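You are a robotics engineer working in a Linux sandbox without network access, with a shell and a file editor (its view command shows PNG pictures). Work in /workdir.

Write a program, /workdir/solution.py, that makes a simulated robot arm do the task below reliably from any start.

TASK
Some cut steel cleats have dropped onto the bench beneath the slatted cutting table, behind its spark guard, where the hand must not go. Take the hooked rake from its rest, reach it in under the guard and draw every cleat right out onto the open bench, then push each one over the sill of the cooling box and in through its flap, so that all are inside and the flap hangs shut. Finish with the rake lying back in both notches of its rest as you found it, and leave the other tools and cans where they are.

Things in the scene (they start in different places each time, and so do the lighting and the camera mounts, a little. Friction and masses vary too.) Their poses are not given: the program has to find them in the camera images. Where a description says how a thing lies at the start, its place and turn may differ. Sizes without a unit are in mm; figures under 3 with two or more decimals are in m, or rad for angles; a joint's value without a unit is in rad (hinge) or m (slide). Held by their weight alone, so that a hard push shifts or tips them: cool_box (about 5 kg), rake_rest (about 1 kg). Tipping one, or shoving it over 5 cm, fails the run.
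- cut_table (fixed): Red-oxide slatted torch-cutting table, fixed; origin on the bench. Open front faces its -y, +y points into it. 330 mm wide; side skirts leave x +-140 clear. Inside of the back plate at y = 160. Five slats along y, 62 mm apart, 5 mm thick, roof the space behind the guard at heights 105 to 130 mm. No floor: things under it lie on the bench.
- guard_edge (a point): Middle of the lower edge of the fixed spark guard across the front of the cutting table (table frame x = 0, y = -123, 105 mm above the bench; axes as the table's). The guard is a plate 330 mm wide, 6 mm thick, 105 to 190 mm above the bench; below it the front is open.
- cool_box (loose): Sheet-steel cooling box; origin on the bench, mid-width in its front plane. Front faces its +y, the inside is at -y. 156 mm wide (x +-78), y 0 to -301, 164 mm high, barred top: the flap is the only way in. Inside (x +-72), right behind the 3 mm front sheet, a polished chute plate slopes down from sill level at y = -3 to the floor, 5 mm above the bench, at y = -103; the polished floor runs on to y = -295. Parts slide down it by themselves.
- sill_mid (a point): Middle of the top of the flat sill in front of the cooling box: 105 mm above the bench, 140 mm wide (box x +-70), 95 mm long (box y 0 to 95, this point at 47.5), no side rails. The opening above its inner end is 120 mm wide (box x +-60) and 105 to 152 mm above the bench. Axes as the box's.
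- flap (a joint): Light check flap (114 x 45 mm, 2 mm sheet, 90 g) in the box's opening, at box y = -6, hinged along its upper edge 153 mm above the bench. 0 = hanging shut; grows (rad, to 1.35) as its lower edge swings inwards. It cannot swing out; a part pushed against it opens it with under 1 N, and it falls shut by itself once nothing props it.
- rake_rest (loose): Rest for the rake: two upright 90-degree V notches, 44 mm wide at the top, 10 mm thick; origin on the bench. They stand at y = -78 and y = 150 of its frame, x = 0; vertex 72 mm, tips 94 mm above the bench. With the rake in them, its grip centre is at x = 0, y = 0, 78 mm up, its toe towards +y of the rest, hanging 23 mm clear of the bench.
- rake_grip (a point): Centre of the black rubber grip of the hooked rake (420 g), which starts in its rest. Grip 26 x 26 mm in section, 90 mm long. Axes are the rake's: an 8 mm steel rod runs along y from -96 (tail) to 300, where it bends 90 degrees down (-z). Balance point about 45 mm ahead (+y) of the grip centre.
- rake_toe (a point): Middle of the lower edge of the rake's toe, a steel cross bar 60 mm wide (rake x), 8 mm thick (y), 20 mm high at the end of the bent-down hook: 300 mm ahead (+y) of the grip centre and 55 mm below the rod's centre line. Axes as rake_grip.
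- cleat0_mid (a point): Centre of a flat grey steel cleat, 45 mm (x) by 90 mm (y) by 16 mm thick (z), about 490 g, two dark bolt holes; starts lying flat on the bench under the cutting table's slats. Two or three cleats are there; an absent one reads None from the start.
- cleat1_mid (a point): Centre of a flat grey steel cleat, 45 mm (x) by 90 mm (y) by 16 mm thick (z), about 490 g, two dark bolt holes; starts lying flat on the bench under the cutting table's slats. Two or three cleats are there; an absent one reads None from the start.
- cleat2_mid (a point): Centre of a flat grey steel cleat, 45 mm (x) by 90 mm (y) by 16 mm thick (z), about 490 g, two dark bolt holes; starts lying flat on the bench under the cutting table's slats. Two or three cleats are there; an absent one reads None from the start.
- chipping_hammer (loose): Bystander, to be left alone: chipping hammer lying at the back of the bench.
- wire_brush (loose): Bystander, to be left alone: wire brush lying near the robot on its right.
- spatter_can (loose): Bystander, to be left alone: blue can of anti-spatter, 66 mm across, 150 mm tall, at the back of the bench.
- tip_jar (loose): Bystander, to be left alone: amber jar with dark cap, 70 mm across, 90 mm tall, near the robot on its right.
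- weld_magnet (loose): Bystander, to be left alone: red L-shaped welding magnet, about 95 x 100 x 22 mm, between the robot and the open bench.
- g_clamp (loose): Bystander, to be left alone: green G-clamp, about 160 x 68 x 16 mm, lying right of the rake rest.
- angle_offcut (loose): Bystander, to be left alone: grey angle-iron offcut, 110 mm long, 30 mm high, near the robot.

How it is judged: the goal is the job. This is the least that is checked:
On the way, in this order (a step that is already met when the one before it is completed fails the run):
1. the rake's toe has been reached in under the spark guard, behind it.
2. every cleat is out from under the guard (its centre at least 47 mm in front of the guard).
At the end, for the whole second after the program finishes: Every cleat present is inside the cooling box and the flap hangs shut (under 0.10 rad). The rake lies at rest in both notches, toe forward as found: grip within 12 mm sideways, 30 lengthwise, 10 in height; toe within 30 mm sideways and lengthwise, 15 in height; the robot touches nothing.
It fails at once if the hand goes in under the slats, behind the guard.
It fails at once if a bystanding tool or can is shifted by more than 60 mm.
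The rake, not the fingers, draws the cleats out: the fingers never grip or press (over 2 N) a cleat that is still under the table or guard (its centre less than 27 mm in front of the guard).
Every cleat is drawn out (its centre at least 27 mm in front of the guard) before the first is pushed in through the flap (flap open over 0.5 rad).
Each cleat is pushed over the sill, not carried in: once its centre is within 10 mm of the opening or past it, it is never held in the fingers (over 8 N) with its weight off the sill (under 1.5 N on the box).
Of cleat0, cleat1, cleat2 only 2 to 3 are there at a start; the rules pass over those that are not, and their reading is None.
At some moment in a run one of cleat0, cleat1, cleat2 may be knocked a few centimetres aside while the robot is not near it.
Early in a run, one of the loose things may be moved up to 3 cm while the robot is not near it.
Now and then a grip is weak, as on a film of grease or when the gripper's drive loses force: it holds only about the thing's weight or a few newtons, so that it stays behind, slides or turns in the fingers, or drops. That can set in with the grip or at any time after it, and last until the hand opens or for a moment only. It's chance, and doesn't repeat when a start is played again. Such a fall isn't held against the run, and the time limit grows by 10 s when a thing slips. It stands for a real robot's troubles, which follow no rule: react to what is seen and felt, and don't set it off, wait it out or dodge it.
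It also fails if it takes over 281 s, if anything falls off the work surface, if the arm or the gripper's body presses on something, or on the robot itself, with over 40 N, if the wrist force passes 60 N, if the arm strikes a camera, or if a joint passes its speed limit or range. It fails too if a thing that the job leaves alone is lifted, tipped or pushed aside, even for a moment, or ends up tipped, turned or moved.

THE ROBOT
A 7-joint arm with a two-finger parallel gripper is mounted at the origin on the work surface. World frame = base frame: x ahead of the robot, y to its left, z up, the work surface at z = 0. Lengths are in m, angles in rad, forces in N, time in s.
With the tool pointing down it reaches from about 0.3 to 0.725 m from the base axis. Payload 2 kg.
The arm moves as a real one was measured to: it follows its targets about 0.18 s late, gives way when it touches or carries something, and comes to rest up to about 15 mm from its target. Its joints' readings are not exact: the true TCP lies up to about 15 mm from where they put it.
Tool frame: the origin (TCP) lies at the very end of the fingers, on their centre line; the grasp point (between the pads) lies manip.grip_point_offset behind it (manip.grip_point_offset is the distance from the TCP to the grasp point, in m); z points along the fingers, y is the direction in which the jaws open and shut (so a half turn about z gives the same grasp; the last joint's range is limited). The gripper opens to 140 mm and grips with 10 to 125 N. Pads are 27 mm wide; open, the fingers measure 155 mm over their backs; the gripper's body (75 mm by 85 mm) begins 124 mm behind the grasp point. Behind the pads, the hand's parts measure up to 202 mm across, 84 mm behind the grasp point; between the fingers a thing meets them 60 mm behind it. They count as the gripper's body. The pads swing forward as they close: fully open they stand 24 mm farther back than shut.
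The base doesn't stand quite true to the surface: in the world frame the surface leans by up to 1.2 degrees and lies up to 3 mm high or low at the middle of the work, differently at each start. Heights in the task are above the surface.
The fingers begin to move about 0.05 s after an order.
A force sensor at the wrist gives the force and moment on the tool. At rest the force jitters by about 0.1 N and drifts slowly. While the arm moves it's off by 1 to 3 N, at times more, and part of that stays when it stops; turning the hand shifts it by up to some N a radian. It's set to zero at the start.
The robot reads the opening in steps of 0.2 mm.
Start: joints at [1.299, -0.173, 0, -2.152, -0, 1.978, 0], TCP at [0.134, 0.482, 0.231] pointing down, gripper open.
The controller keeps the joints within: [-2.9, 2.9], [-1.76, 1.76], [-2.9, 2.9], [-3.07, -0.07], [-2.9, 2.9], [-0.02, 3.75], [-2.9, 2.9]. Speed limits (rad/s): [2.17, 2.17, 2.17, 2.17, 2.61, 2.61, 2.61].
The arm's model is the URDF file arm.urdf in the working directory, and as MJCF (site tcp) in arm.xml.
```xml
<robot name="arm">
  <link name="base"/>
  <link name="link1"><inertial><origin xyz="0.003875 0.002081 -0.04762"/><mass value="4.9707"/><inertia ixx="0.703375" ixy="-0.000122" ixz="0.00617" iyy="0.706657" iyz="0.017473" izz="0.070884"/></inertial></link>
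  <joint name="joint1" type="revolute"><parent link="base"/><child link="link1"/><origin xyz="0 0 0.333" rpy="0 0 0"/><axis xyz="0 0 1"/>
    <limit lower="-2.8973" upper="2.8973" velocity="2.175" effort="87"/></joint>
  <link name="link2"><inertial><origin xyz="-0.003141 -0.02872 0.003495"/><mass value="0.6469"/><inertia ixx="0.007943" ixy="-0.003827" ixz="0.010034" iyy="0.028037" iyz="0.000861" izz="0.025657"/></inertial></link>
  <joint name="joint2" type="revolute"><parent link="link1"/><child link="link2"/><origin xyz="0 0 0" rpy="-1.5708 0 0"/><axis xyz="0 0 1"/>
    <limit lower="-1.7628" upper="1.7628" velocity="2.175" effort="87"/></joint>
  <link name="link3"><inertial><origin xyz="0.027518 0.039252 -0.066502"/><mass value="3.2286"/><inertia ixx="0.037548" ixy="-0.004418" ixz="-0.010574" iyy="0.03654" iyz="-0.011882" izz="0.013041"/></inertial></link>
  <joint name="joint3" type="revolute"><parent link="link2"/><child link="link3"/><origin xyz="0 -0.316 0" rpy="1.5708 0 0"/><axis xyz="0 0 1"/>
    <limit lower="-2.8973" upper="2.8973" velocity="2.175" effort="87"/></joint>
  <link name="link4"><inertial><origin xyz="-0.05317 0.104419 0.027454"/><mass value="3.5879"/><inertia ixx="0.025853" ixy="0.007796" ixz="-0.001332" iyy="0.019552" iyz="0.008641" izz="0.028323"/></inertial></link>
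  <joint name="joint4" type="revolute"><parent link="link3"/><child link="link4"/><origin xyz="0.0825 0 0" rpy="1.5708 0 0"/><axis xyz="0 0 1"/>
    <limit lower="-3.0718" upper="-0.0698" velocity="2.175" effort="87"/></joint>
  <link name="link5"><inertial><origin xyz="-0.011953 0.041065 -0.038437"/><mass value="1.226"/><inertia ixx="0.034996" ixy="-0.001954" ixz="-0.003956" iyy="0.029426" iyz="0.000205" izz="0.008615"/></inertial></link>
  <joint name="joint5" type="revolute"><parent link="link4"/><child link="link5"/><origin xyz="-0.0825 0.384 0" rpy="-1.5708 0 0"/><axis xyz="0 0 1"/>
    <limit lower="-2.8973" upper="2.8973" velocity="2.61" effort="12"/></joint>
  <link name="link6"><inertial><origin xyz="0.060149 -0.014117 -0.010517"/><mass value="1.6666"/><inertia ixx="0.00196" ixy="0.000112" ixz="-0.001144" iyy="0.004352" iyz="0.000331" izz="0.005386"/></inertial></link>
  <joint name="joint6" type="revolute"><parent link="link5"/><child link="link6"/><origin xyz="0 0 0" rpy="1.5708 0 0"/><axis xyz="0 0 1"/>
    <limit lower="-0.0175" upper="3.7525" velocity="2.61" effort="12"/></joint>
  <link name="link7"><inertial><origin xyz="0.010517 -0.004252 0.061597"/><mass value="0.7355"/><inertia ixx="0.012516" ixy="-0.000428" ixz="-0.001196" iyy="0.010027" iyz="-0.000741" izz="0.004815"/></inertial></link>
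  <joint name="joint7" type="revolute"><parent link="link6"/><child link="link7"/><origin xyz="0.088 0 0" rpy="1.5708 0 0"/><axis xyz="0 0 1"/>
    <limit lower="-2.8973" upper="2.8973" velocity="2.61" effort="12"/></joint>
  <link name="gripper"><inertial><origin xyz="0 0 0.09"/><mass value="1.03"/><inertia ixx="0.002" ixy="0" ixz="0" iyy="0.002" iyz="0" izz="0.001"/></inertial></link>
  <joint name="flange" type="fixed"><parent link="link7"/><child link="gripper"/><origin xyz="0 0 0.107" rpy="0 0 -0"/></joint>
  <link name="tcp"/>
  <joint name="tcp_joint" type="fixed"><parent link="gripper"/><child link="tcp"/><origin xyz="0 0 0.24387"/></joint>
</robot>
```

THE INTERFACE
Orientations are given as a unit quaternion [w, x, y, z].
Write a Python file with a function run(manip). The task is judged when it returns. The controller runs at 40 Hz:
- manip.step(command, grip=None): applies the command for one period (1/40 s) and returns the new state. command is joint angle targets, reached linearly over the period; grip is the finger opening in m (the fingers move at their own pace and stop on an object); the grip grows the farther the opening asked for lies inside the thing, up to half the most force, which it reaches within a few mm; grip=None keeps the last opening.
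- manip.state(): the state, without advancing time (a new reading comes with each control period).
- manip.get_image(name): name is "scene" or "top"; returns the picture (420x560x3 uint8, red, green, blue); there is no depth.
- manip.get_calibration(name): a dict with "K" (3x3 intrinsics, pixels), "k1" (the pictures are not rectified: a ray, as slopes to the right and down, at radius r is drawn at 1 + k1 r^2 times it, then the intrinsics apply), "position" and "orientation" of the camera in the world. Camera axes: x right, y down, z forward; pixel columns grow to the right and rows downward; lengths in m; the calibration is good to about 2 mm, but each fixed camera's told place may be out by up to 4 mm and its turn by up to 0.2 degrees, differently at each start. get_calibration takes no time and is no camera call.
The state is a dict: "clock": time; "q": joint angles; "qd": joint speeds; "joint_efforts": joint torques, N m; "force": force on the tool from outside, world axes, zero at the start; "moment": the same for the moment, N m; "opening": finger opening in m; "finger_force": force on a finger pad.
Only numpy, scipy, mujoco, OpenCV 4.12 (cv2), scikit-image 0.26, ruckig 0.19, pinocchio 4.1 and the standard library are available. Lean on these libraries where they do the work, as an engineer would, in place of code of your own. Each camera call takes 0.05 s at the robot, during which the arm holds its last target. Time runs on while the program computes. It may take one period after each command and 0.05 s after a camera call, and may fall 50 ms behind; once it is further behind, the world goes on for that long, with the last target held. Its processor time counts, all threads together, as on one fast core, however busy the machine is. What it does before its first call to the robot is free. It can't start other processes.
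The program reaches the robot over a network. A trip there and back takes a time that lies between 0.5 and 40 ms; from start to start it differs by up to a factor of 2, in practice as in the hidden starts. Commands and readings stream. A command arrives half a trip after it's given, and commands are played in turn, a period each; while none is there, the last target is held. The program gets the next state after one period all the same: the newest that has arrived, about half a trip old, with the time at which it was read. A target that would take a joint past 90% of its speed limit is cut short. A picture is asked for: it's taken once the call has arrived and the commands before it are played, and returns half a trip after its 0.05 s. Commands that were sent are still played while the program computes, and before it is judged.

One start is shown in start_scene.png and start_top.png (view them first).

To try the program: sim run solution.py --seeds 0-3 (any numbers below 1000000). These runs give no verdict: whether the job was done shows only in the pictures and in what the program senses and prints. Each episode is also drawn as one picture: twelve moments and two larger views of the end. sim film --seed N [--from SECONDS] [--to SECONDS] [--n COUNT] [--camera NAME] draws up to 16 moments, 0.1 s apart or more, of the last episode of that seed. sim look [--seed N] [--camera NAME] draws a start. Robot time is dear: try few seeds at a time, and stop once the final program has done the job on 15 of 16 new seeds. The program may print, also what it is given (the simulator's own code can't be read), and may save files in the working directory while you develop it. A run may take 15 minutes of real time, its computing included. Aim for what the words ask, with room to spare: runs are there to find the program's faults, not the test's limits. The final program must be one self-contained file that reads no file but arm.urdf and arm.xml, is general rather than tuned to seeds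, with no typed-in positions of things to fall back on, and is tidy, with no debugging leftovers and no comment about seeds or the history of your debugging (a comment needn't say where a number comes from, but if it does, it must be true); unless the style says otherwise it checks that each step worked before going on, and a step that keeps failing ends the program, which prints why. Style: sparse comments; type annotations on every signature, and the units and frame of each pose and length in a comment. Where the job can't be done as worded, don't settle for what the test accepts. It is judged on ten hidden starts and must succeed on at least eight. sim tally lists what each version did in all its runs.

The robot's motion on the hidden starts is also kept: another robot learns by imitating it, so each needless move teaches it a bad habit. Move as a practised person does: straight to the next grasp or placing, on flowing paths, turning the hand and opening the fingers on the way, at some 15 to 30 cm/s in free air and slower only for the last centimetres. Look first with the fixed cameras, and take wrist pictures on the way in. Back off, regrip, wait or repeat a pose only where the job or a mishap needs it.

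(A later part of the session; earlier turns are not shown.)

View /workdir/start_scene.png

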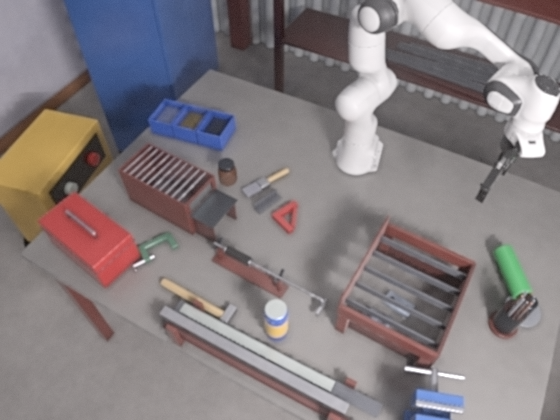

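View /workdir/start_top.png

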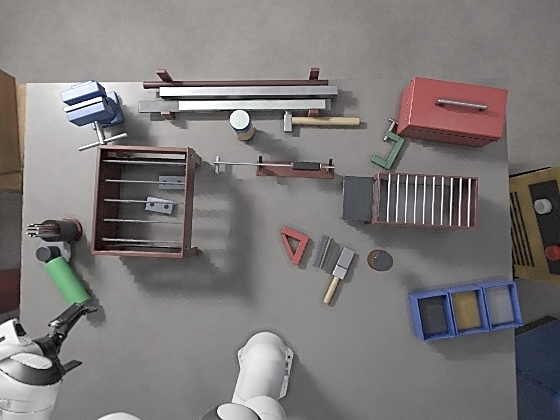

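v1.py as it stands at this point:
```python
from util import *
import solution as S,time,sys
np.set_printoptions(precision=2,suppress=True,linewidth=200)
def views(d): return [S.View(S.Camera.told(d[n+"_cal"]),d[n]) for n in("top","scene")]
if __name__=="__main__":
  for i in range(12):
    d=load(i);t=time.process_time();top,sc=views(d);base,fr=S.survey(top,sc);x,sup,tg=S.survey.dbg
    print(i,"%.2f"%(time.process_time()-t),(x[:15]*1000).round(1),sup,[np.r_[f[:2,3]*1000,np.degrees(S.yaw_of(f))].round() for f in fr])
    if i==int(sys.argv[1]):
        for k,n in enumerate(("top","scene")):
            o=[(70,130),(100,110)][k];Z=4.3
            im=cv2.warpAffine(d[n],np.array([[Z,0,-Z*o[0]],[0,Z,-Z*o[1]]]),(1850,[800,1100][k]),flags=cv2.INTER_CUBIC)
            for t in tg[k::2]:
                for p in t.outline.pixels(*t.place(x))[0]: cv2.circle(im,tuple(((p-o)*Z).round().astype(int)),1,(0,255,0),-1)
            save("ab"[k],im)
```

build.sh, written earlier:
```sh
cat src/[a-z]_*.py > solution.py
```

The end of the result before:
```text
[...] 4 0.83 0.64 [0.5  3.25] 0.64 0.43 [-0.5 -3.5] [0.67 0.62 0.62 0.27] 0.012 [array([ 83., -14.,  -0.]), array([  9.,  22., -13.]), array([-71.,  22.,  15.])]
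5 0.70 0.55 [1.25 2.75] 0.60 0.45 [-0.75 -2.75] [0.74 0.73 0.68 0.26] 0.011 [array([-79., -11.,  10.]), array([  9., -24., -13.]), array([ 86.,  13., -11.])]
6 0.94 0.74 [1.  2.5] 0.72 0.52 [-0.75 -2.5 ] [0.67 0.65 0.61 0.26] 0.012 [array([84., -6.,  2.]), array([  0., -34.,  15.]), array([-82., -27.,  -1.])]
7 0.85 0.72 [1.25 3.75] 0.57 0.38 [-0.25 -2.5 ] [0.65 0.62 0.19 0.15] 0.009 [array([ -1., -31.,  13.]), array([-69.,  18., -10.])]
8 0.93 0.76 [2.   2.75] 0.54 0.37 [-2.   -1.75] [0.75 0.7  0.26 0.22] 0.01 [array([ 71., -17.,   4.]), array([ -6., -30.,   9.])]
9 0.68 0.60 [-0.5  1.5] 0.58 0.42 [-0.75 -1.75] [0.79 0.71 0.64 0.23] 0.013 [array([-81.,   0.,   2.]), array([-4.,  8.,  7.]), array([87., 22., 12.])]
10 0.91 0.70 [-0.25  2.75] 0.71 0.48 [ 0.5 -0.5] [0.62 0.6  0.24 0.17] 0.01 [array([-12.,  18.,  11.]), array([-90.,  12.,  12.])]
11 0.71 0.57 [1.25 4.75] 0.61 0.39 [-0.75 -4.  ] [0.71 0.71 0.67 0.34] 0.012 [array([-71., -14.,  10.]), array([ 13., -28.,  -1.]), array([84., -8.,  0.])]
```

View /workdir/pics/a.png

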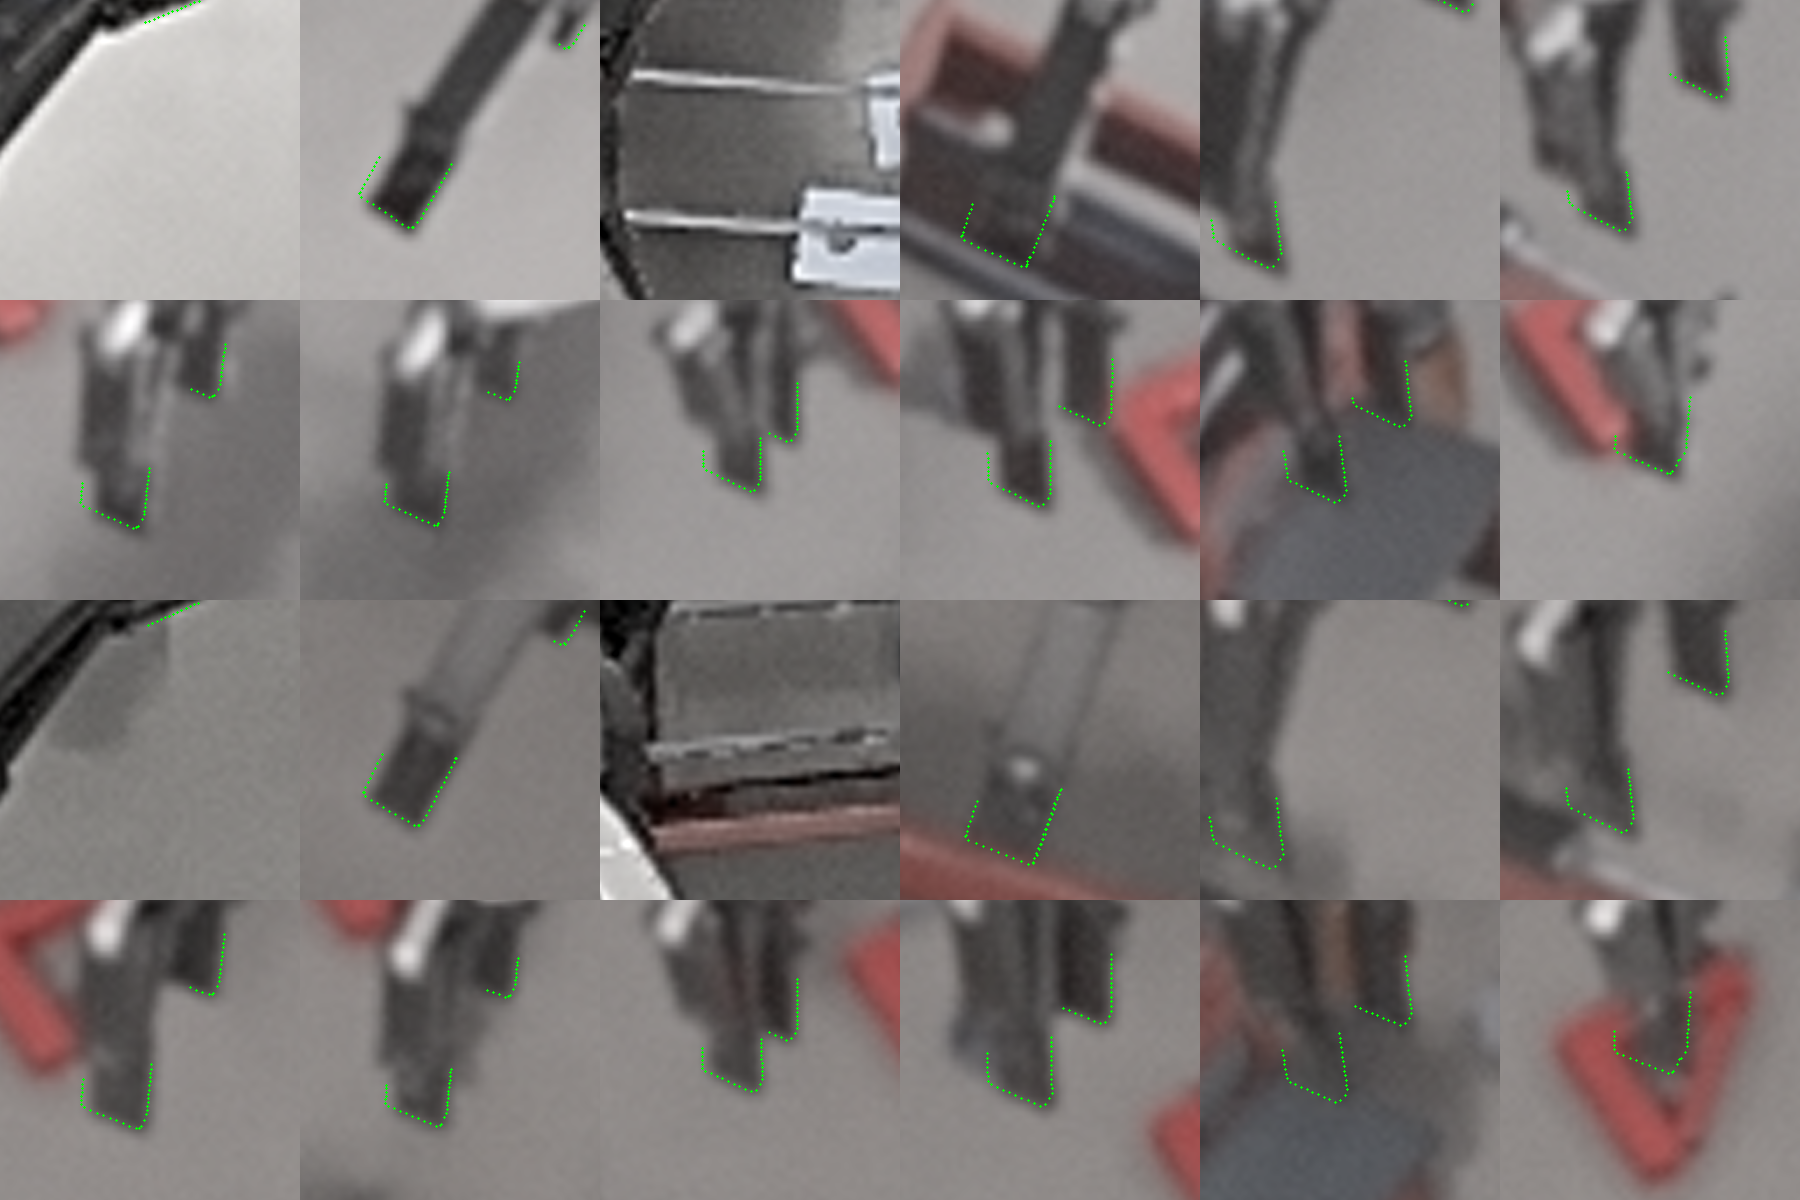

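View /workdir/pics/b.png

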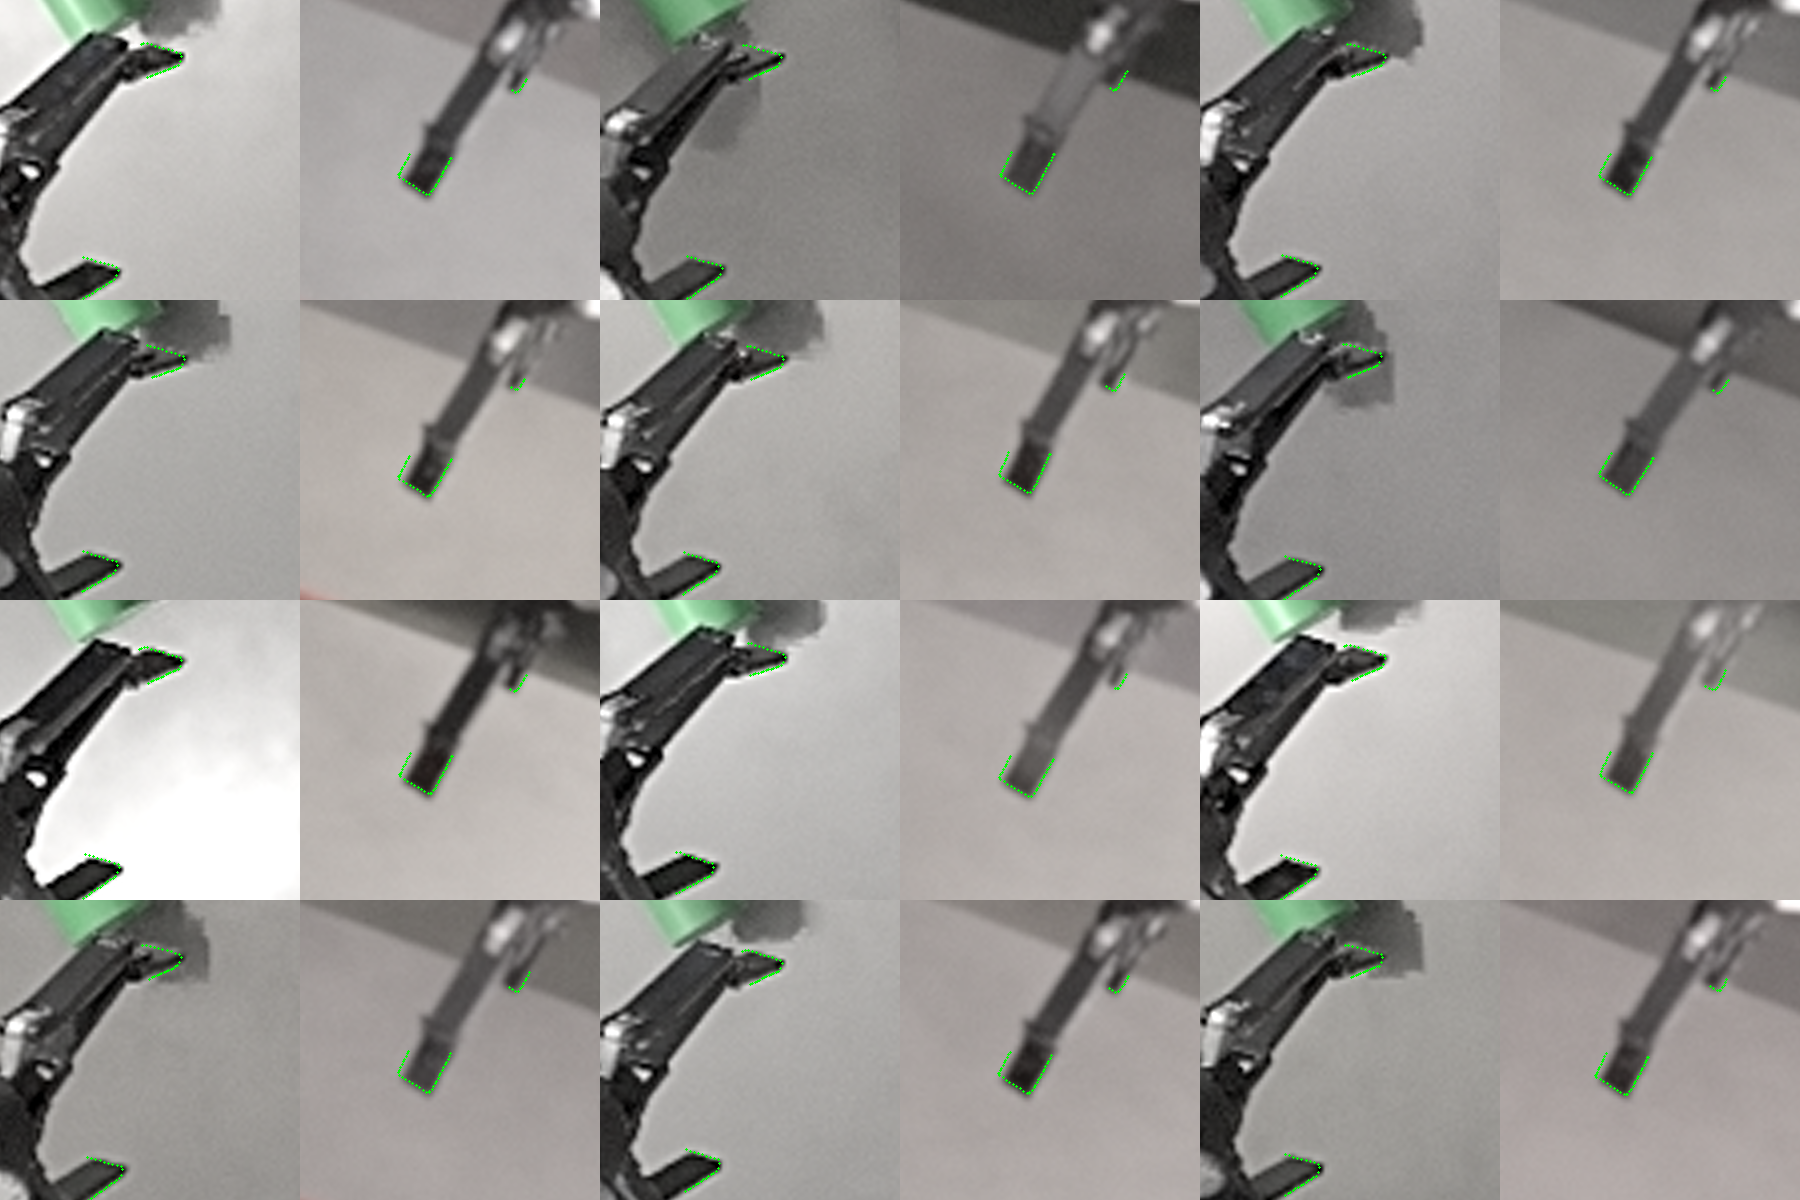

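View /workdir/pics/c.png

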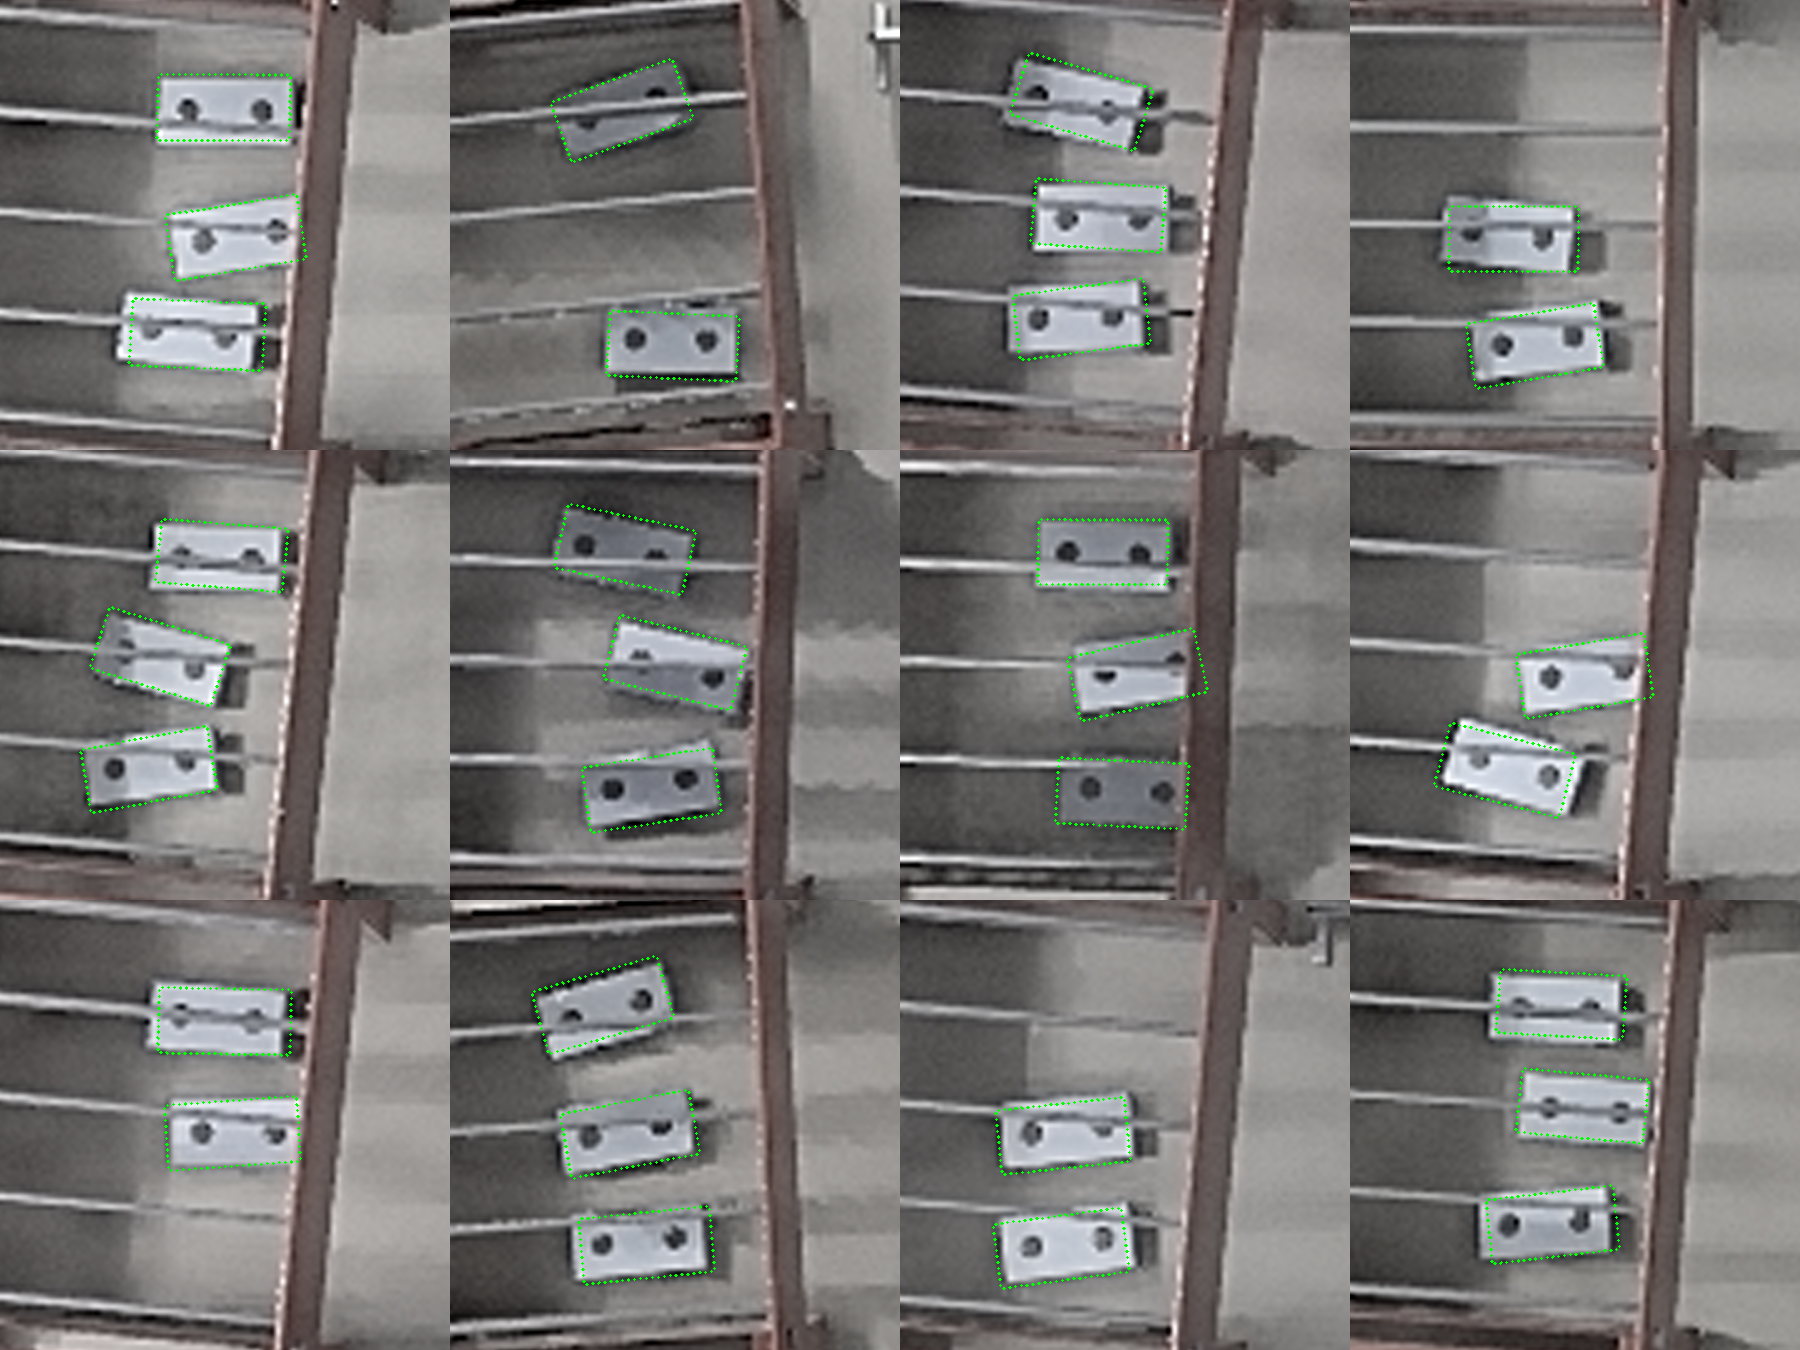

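```bash
cd /workdir; python -c "
from v1 import *
R=[]
for i in (0,1,3,5,6,8,10,11):
  d=load(i);top,sc=views(d);base,fr=S.survey(top,sc);r=[]
  for n,v in(('top',top),('scene',sc)):
    im=d[n].astype(np.float32);g=im.mean(2);b=(im[...,2]-im[...,0])/(cv2.GaussianBlur(g,(0,0),1.2)+20);b-=np.median(b)
    u,w=v.camera.project(S.apply(fr[2],[0,0.11,0.06])).astype(int)
    r+=[c[w-38:w+38,u-75:u+75] for c in (g,128+b*2000)]
  R.append(np.hstack(r))
cv2.imwrite('pics/a.png',cv2.resize(np.clip(np.vstack(R),0,255).astype(np.uint8),None,fx=3,fy=3,interpolation=cv2.INTER_CUBIC))
"
```

View /workdir/pics/a.png

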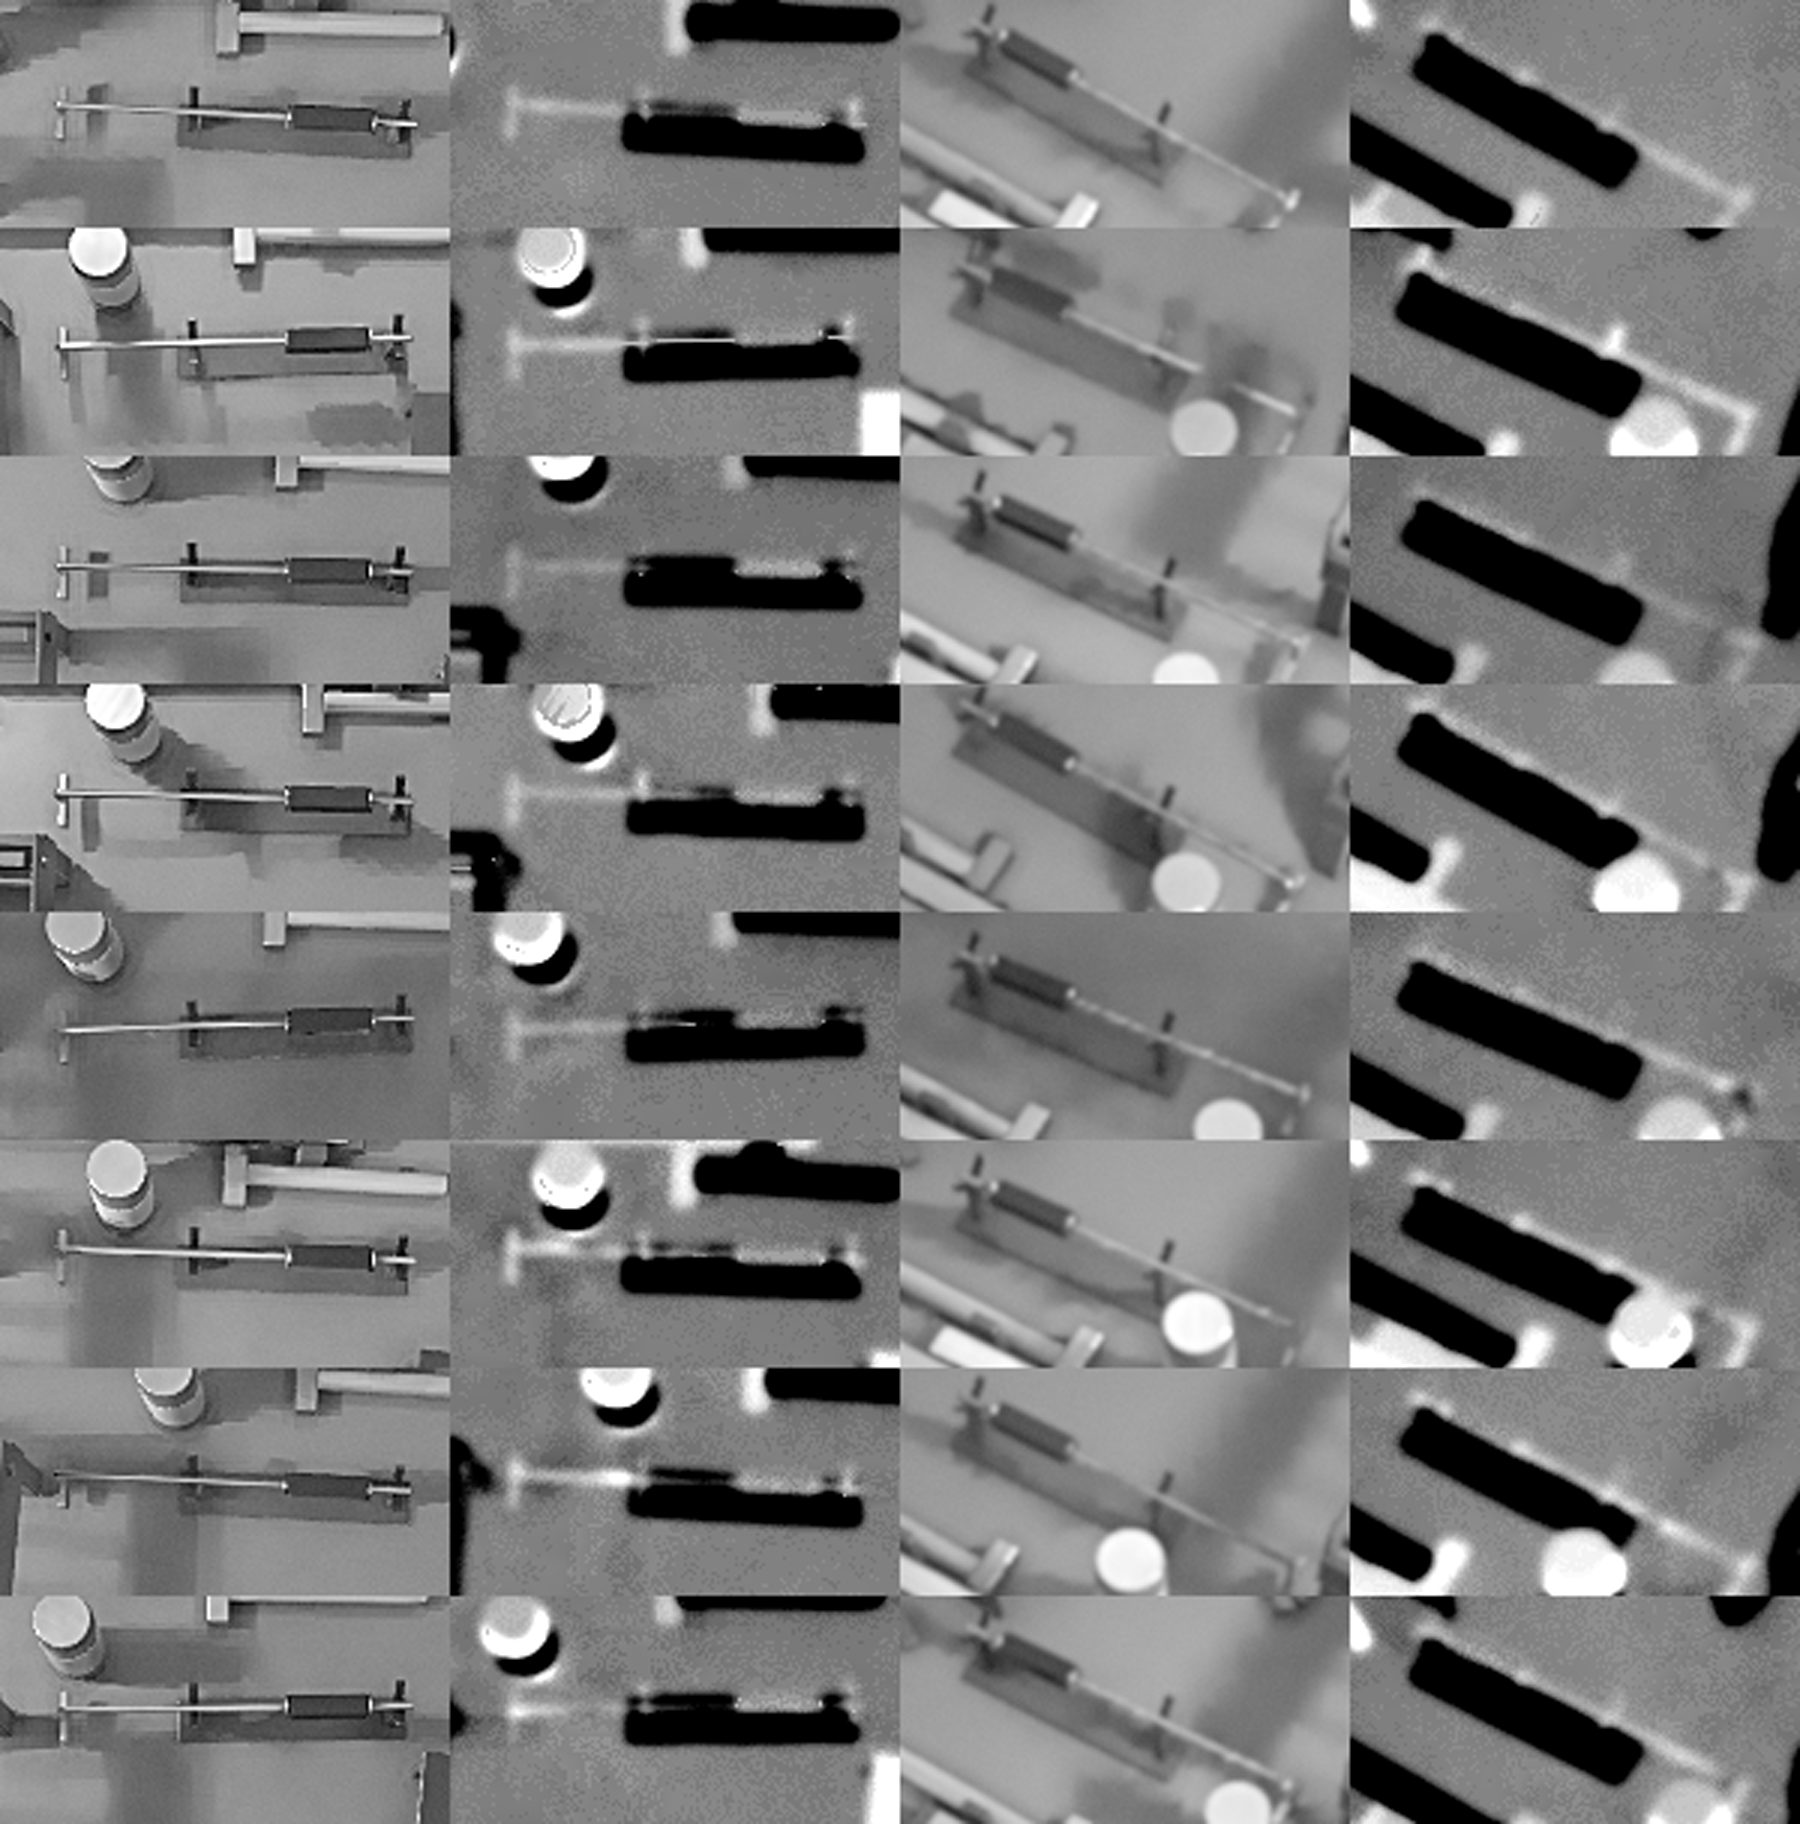

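```bash
cd /workdir; cat > src/c_arm.py <<'E'


# ---------------------------------------------------------------- the arm

PERIOD = 0.025
# The arm's impedance and friction, as identified from its joint torques: per joint, and at the flange.
JOINT_STIFFNESS = np.array([40.0, 30, 50, 25, 35, 25, 10])
JOINT_DAMPING = np.array([4.0, 6, 5, 5, 3, 2, 1])
FLANGE_STIFFNESS = np.array([400.0] * 3 + [15.0] * 3)
FLANGE_DAMPING = np.array([37.0] * 3 + [2.0] * 3)
FRICTION = np.array([0.5, 1.0, 0.5, 0.75, 0.38, 0.47, 0.5])
TOOL_LENGTH = 0.24387
DELAY = 3  # periods from a command to its effect in the readings
DRIVEN = [0, 1, 3, 4, 5, 6]  # the elbow stays upright
SMOOTHING = np.hanning(21)[1:-1] / np.hanning(21).sum()
NO_OFFSET = np.eye(4)

Leg = tuple[Array, float]  # a pose to pass through, and the speed on the way to it, m/s


class Arm:
    """Flowing Cartesian motion, with a running estimate of the error in the joint readings."""

    def __init__(self, manip: Any) -> None:
        self.manip = manip
        self.model = mujoco.MjModel.from_xml_path("arm.xml")
        self.data = mujoco.MjData(self.model)
        self.state = manip.state()
        self.base = np.eye(4)  # pose of the robot's base
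        self.error = np.zeros(13)  # base shift (m) and turn (rad), then joint offsets (rad)
        self.covariance = np.diag(np.r_[[0.003] * 3, [0.003] * 3, [0.007] * 7] ** 2)
        self.grip = self.state["opening"]
        self.load = np.zeros(4)  # weight carried (N), and where it acts (m, tool frame)
        self.bias = np.zeros(7)  # joint torques, N m
        self.pressing = False
        self.wrenches = deque([self.wrench()] * 24, maxlen=24)
        self.rest_at(self.state["q"])

    def rest_at(self, q: Array) -> None:
        self.coming = deque([np.array(q)] * len(SMOOTHING), maxlen=len(SMOOTHING))
        self.planned = deque([np.array(q)] * (DELAY + 3), maxlen=DELAY + 3)

    def kinematics(self, q: Array) -> tuple[Array, Array]:
        """Tool pose and Jacobian of the nominal arm, world frame."""
        self.data.qpos[:] = q
        mujoco.mj_kinematics(self.model, self.data)
        mujoco.mj_comPos(self.model, self.data)
        tool, jac = np.eye(4), np.zeros((6, 7))
        tool[:3, :3], tool[:3, 3] = self.data.site_xmat[0].reshape(3, 3), self.data.site_xpos[0]
        mujoco.mj_jacSite(self.model, self.data, jac[:3], jac[3:], 0)
        return tool, jac

    def tool_at(self, q: Array, error: Array) -> Array:
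        return self.base @ pose(error[:3], error[3:6]) @ self.kinematics(q + error[6:])[0]

    def tool(self) -> Array:
        return self.tool_at(self.state["q"], self.error)

    def goal(self) -> Array:
        return self.tool_at(self.coming[-1], self.error)

    def solve(self, tool: Array, q: Array, rounds: int = 2) -> Array:
        wanted = inv(self.base @ pose(self.error[:3], self.error[3:6])) @ tool
        q = q + self.error[6:]
        for _ in range(rounds):
            now, jac = self.kinematics(q)
            gap = np.r_[wanted[:3, 3] - now[:3, 3], rotvec_of(wanted @ inv(now))]
            jac = jac[:, DRIVEN]
            q[DRIVEN] += np.clip(np.linalg.solve(jac.T @ jac + 1e-5 * np.eye(6), jac.T @ gap), -0.3, 0.3)
        limits = self.model.jnt_range
        return np.clip(q - self.error[6:], limits[:, 0] + 0.08, limits[:, 1] - 0.08)

    def learn(self, observe: Callable[[Array], Array], seen: Array, noise: float) -> bool:
        """Kalman update from something seen or felt of the tool pose; False if it is implausible."""
        expected, h = jacobian(lambda error: observe(self.tool_at(self.state["q"], error)), self.error)
        spread = np.linalg.inv(h @ self.covariance @ h.T + noise ** 2 * np.eye(len(seen)))
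        if (seen - expected) @ spread @ (seen - expected) > 16:
            return False
        gain = self.covariance @ h.T @ spread
        self.error = self.error + gain @ (seen - expected)
        self.covariance = self.covariance - gain @ h @ self.covariance
        return True

    def hulls(self) -> list[Array]:
        """Point sets whose outlines cover the arm and the hand."""
        tool = self.tool()
        joints = apply(self.base, self.data.xpos[[2, 4, 5, 7]])
        axis = tool[:3, 2]
        side = self.base[:3, :3] @ self.data.xaxis[5]
        ball = unit(np.array([p for p in product((-1, 0, 1), repeat=3) if any(p)], float))
        limbs = [(joints[0], joints[1], 0.12), (joints[1], joints[2] + 0.04 * side, 0.11),
                 (joints[2], joints[3], 0.075), (joints[3] - 0.05 * axis, joints[3] + 0.07 * axis, 0.065)]
        hand = apply(tool, corners(np.vstack(finger_boxes(self.state["opening"]))))
        return [np.vstack([a + r * ball, b + r * ball]) for a, b, r in limbs] + list(hand)

    def wrench(self) -> Array:
        return np.r_[self.state["force"], self.state["moment"]]

    def felt(self, count: int = 3) -> Array:
        """Mean force and moment over the last periods, world axes."""
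        return np.mean(list(self.wrenches)[-count:], axis=0)

    def rise(self) -> Array:
        """Change of force and moment over the last half second."""
        return self.felt(2) - np.median(list(self.wrenches)[:16], axis=0)

    def tick(self, q: Array) -> None:
        """One period: smooths the targets, and leads them by what the arm's springs will give way."""
        self.coming.append(q)
        self.planned.append(SMOOTHING @ np.array(self.coming))
        before, now, after = list(self.planned)[-3:]
        speed, acceleration = (after - before) / (2 * PERIOD), (after - 2 * now + before) / PERIOD ** 2
        lag = self.planned[-2 - DELAY] - self.state["q"]
        tool, jac = self.kinematics(now)
        mujoco.mj_crb(self.model, self.data) if not hasattr(mujoco, "mj_makeM") else mujoco.mj_makeM(self.model, self.data)
        torque = np.zeros(7)
        mujoco.mj_mulM(self.model, self.data, torque, acceleration)
        lift = np.array([0, 0, self.load[0]])
        torque += jac.T @ np.r_[lift, np.cross(tool[:3, :3] @ self.load[1:], lift)]
        jac[:3] += np.cross(jac[3:].T, -TOOL_LENGTH * tool[:3, 2]).T
        stiffness = np.diag(JOINT_STIFFNESS) + (jac.T * FLANGE_STIFFNESS) @ jac
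        damping = np.diag(JOINT_DAMPING) + (jac.T * FLANGE_DAMPING) @ jac
        if not self.pressing:
            self.bias = np.clip(self.bias + KI * PERIOD * stiffness @ lag, -2 * FRICTION, 2 * FRICTION)
        torque += damping @ speed + self.bias + KF * FRICTION * np.tanh((speed + LAM * lag) / V0)
        self.state = self.manip.step(now + np.linalg.solve(stiffness, torque) + KP * lag, self.grip)
        self.wrenches.append(self.wrench())

    def wait(self, seconds: float, until: Callable[[], bool] | None = None) -> bool:
        for _ in range(round(seconds / PERIOD)):
            self.tick(self.coming[-1])
            if until and until():
                return True
        return False

    def settle(self, until: Callable[[], bool] | None = None) -> bool:
        """Lets the motion run out; stops short and returns True once `until` holds."""
        stopped = self.wait((len(SMOOTHING) + DELAY - 2) * PERIOD, until)
        if stopped:
            self.halt()
        return stopped

    def halt(self) -> None:
        q = np.array(self.state["q"])
        q[2] = self.coming[-1][2]
        self.rest_at(self.solve(self.tool(), q))

    def move(self, legs: Sequence[Leg], carried: Array = NO_OFFSET,
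             until: Callable[[], bool] | None = None) -> bool:
        """Leads the frame `carried` (given in the tool frame) along the legs.

        Returns while the motion is still under way, so that the next one blends in; stops short
        and returns True once `until` holds.
        """
        start, back = self.goal() @ carried, inv(carried)
        poses = [start] + [frame for frame, _ in legs]
        knots = np.array([np.r_[p[:3, 3], rotvec_of(p @ inv(start))] for p in poses])
        hand = np.array([(p @ back)[:3, 3] for p in poses])
        spans = np.diff(np.c_[knots, hand], axis=0).reshape(-1, 3, 3)
        lengths = (np.linalg.norm(spans, axis=2) * [1, 0.25, 1]).max(1)
        times = np.r_[0, np.cumsum(lengths / [speed for _, speed in legs] + 1e-6)]
        for t in np.linspace(0, times[-1], max(1, round(times[-1] / PERIOD)) + 1)[1:]:
            point = np.array([np.interp(t, times, column) for column in knots.T])
            frame = pose(rotvec=point[3:]) @ start
            frame[:3, 3] = point[:3]
            self.tick(self.solve(frame @ back, self.coming[-1]))
            if until and until():
                self.halt()
                return True
        return False


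KI, KF, LAM, V0, KP = 2.0, 0.85, 4.0, 0.025, 0.3
E
sed -i '/^from scipy.interpolate/d' src/a_head.py; sh build.sh; cat > lsim.py <<'E'
import numpy as np, mujoco, solution as S, sys
from collections import deque
class M:
    def __init__(s,fs=1,dl=0.05,seed=0):
        s.m=mujoco.MjModel.from_xml_path("arm.xml");s.m.opt.gravity[:]=0;s.m.opt.timestep=0.0025;s.d=mujoco.MjData(s.m)
        s.m.dof_frictionloss[:]=S.FRICTION*fs*1.05;s.m.dof_solimp[:,:2]=0.99;s.m.opt.noslip_iterations=3
        s.d.qpos[:]=[1.299,-.173,0,-2.152,0,1.978,0];s.c=s.d.qpos.copy();s.buf=deque([s.c.copy()]*int(dl/0.0025))
        s.b=np.array([0,.4,0,.35,0,0,0]);s.log=[];s.old=s.d.qpos.copy()
    def state(s): return dict(q=s.old.copy(),opening=.14,force=np.zeros(3),moment=np.zeros(3))
    def step(s,c,g=None):
        J=np.zeros((6,7))
        for k in range(10):
            s.buf.append(s.c+(c-s.c)*(k+1)/10);t=s.buf.popleft()
            mujoco.mj_step1(s.m,s.d);mujoco.mj_jacBody(s.m,s.d,J[:3],J[3:],8)
            s.d.qfrc_applied[:]=(np.diag(S.JOINT_STIFFNESS)+(J.T*S.FLANGE_STIFFNESS)@J)@(t-s.d.qpos)-(np.diag(S.JOINT_DAMPING)+(J.T*S.FLANGE_DAMPING)@J)@s.d.qvel-s.b+s.d.qfrc_bias
            mujoco.mj_step2(s.m,s.d)
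            if k==3: s.old=s.d.qpos.copy()
        s.c=c.copy();return s.state()
def down(x,y,z,p=0): return S.pose((x,y,z),(p,0,0))@S.flat(0,0,np.pi/2)@np.diag([1,-1,-1,1.])
def trial(fs,dl):
    m=M(fs,dl);a=S.Arm(m);E=[];F=[];H=[];ot=a.tick
    def err():
        t=a.tool();g=a.tool_at(a.planned[-2-3],a.error);return np.linalg.norm(t[:3,3]-g[:3,3]),np.linalg.norm(S.apply(t,[.27,0,.04])-S.apply(g,[.27,0,.04]))
    def tk(q): ot(q);E.append(err())
    a.tick=tk
    for L in ([(down(.4,.2,.26),.28),(down(.66,-.12,.13),.28),(down(.66,-.12,.06),.1)],[(down(.66,-.12,.11),.12),(down(.5,-.12,.12,-.18),.2)],[(down(.5,0,.07),.15),(down(.5,.1,.07),.15)],[(down(.5,.1,.04),.04)],[(down(.5,-.12,.09,-.2),.12)],[(down(.45,.1,.08),.25),(down(.45,.1,0.0),.08)]):
        a.move(L);a.settle();F.append(err());h=a.tool()[:3,3];a.wait(.5);H.append(np.linalg.norm(a.tool()[:3,3]-h))
    E=np.array(E);return np.r_[np.sqrt((E**2).mean(0)),E.max(0),np.max(F,0),max(H)]*1000
np.set_printoptions(precision=1,suppress=True,linewidth=200)
for P in [(0,0,0,.025,0),(0,.85,0,.025,0),(2,.85,4,.025,.3),(2,.85,4,.025,0),(1,.85,4,.025,.3),(3,.85,4,.025,.5),(2,.95,2,.015,.3),(2,.85,8,.025,.3),(2,.85,4,.04,.6),(1.5,.9,4,.015,.5)]:
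    S.KI,S.KF,S.LAM,S.V0,S.KP=P;print(P,trial(1,.05),trial(.8,.07),trial(1.25,.035))
E
python lsim.py; python -c "import mujoco;print(mujoco.__version__,hasattr(mujoco,'mj_makeM'))"
```

```text
(0, 0, 0, 0.025, 0) [ 6.3  8.6 10.3 14.9 10.3 14.7  0.2] [ 6.4  7.5 10.5 12.5  8.4 11.9  0.2] [ 7.4 10.5 12.6 18.3 12.6 18.3  0.2]
(0, 0.85, 0, 0.025, 0) [2.7 3.2 4.5 5.2 3.6 4.6 0. ] [2.2 2.2 4.  4.  2.4 2.2 0. ] [4.4 5.6 6.9 8.7 6.2 8.4 0.1]
(2, 0.85, 4, 0.025, 0.3) [3.5 3.6 7.4 7.4 1.9 2.2 0.6] [2.9 2.9 6.3 6.2 4.7 4.5 3.5] [3.6 4.1 8.  9.6 1.6 1.6 0.7]
(2, 0.85, 4, 0.025, 0) [3.6 3.7 7.5 7.6 2.4 2.6 0.7] [3.  3.1 6.7 6.7 5.8 5.8 4.6] [ 3.7  4.3  8.2 11.   2.1  1.9  1.9]
(1, 0.85, 4, 0.025, 0.3) [2.9 3.1 6.4 6.4 1.7 2.1 0.3] [2.5 2.5 5.  4.8 3.4 3.5 1.5] [3.5 4.1 7.2 8.5 2.6 2.7 0.5]
(3, 0.85, 4, 0.025, 0.5) [3.6 3.7 7.6 7.7 1.9 2.1 0.6] [3.1 3.1 6.5 6.5 4.5 4.4 4.4] [3.7 4.  8.1 9.7 1.2 1.2 0.5]
(2, 0.95, 2, 0.015, 0.3) [3.5 3.5 7.1 7.1 1.8 1.9 0.3] [3.  3.  6.6 6.5 4.6 4.3 4.2] [3.6 3.9 7.9 8.7 1.3 1.1 0.6]
(2, 0.85, 8, 0.025, 0.3) [3.4 3.5 7.4 7.4 1.8 2.1 0.4] [2.8 2.8 6.2 6.1 4.5 4.4 3.5] [3.6 4.  8.1 9.4 1.1 1.1 0.6]
(2, 0.85, 4, 0.04, 0.6) [3.4 3.6 7.3 7.4 1.8 2.4 0.5] [3.  3.  5.9 5.9 4.3 4.2 3.1] [3.6 4.1 7.7 9.3 2.1 2.1 0.8]
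(1.5, 0.9, 4, 0.015, 0.5) [3.2 3.3 6.9 6.9 1.4 1.7 0.3] [2.7 2.6 5.9 5.6 3.7 3.6 3.4] [3.5 3.9 7.6 8.  1.6 1.6 0.4]
3.10.0 True
```

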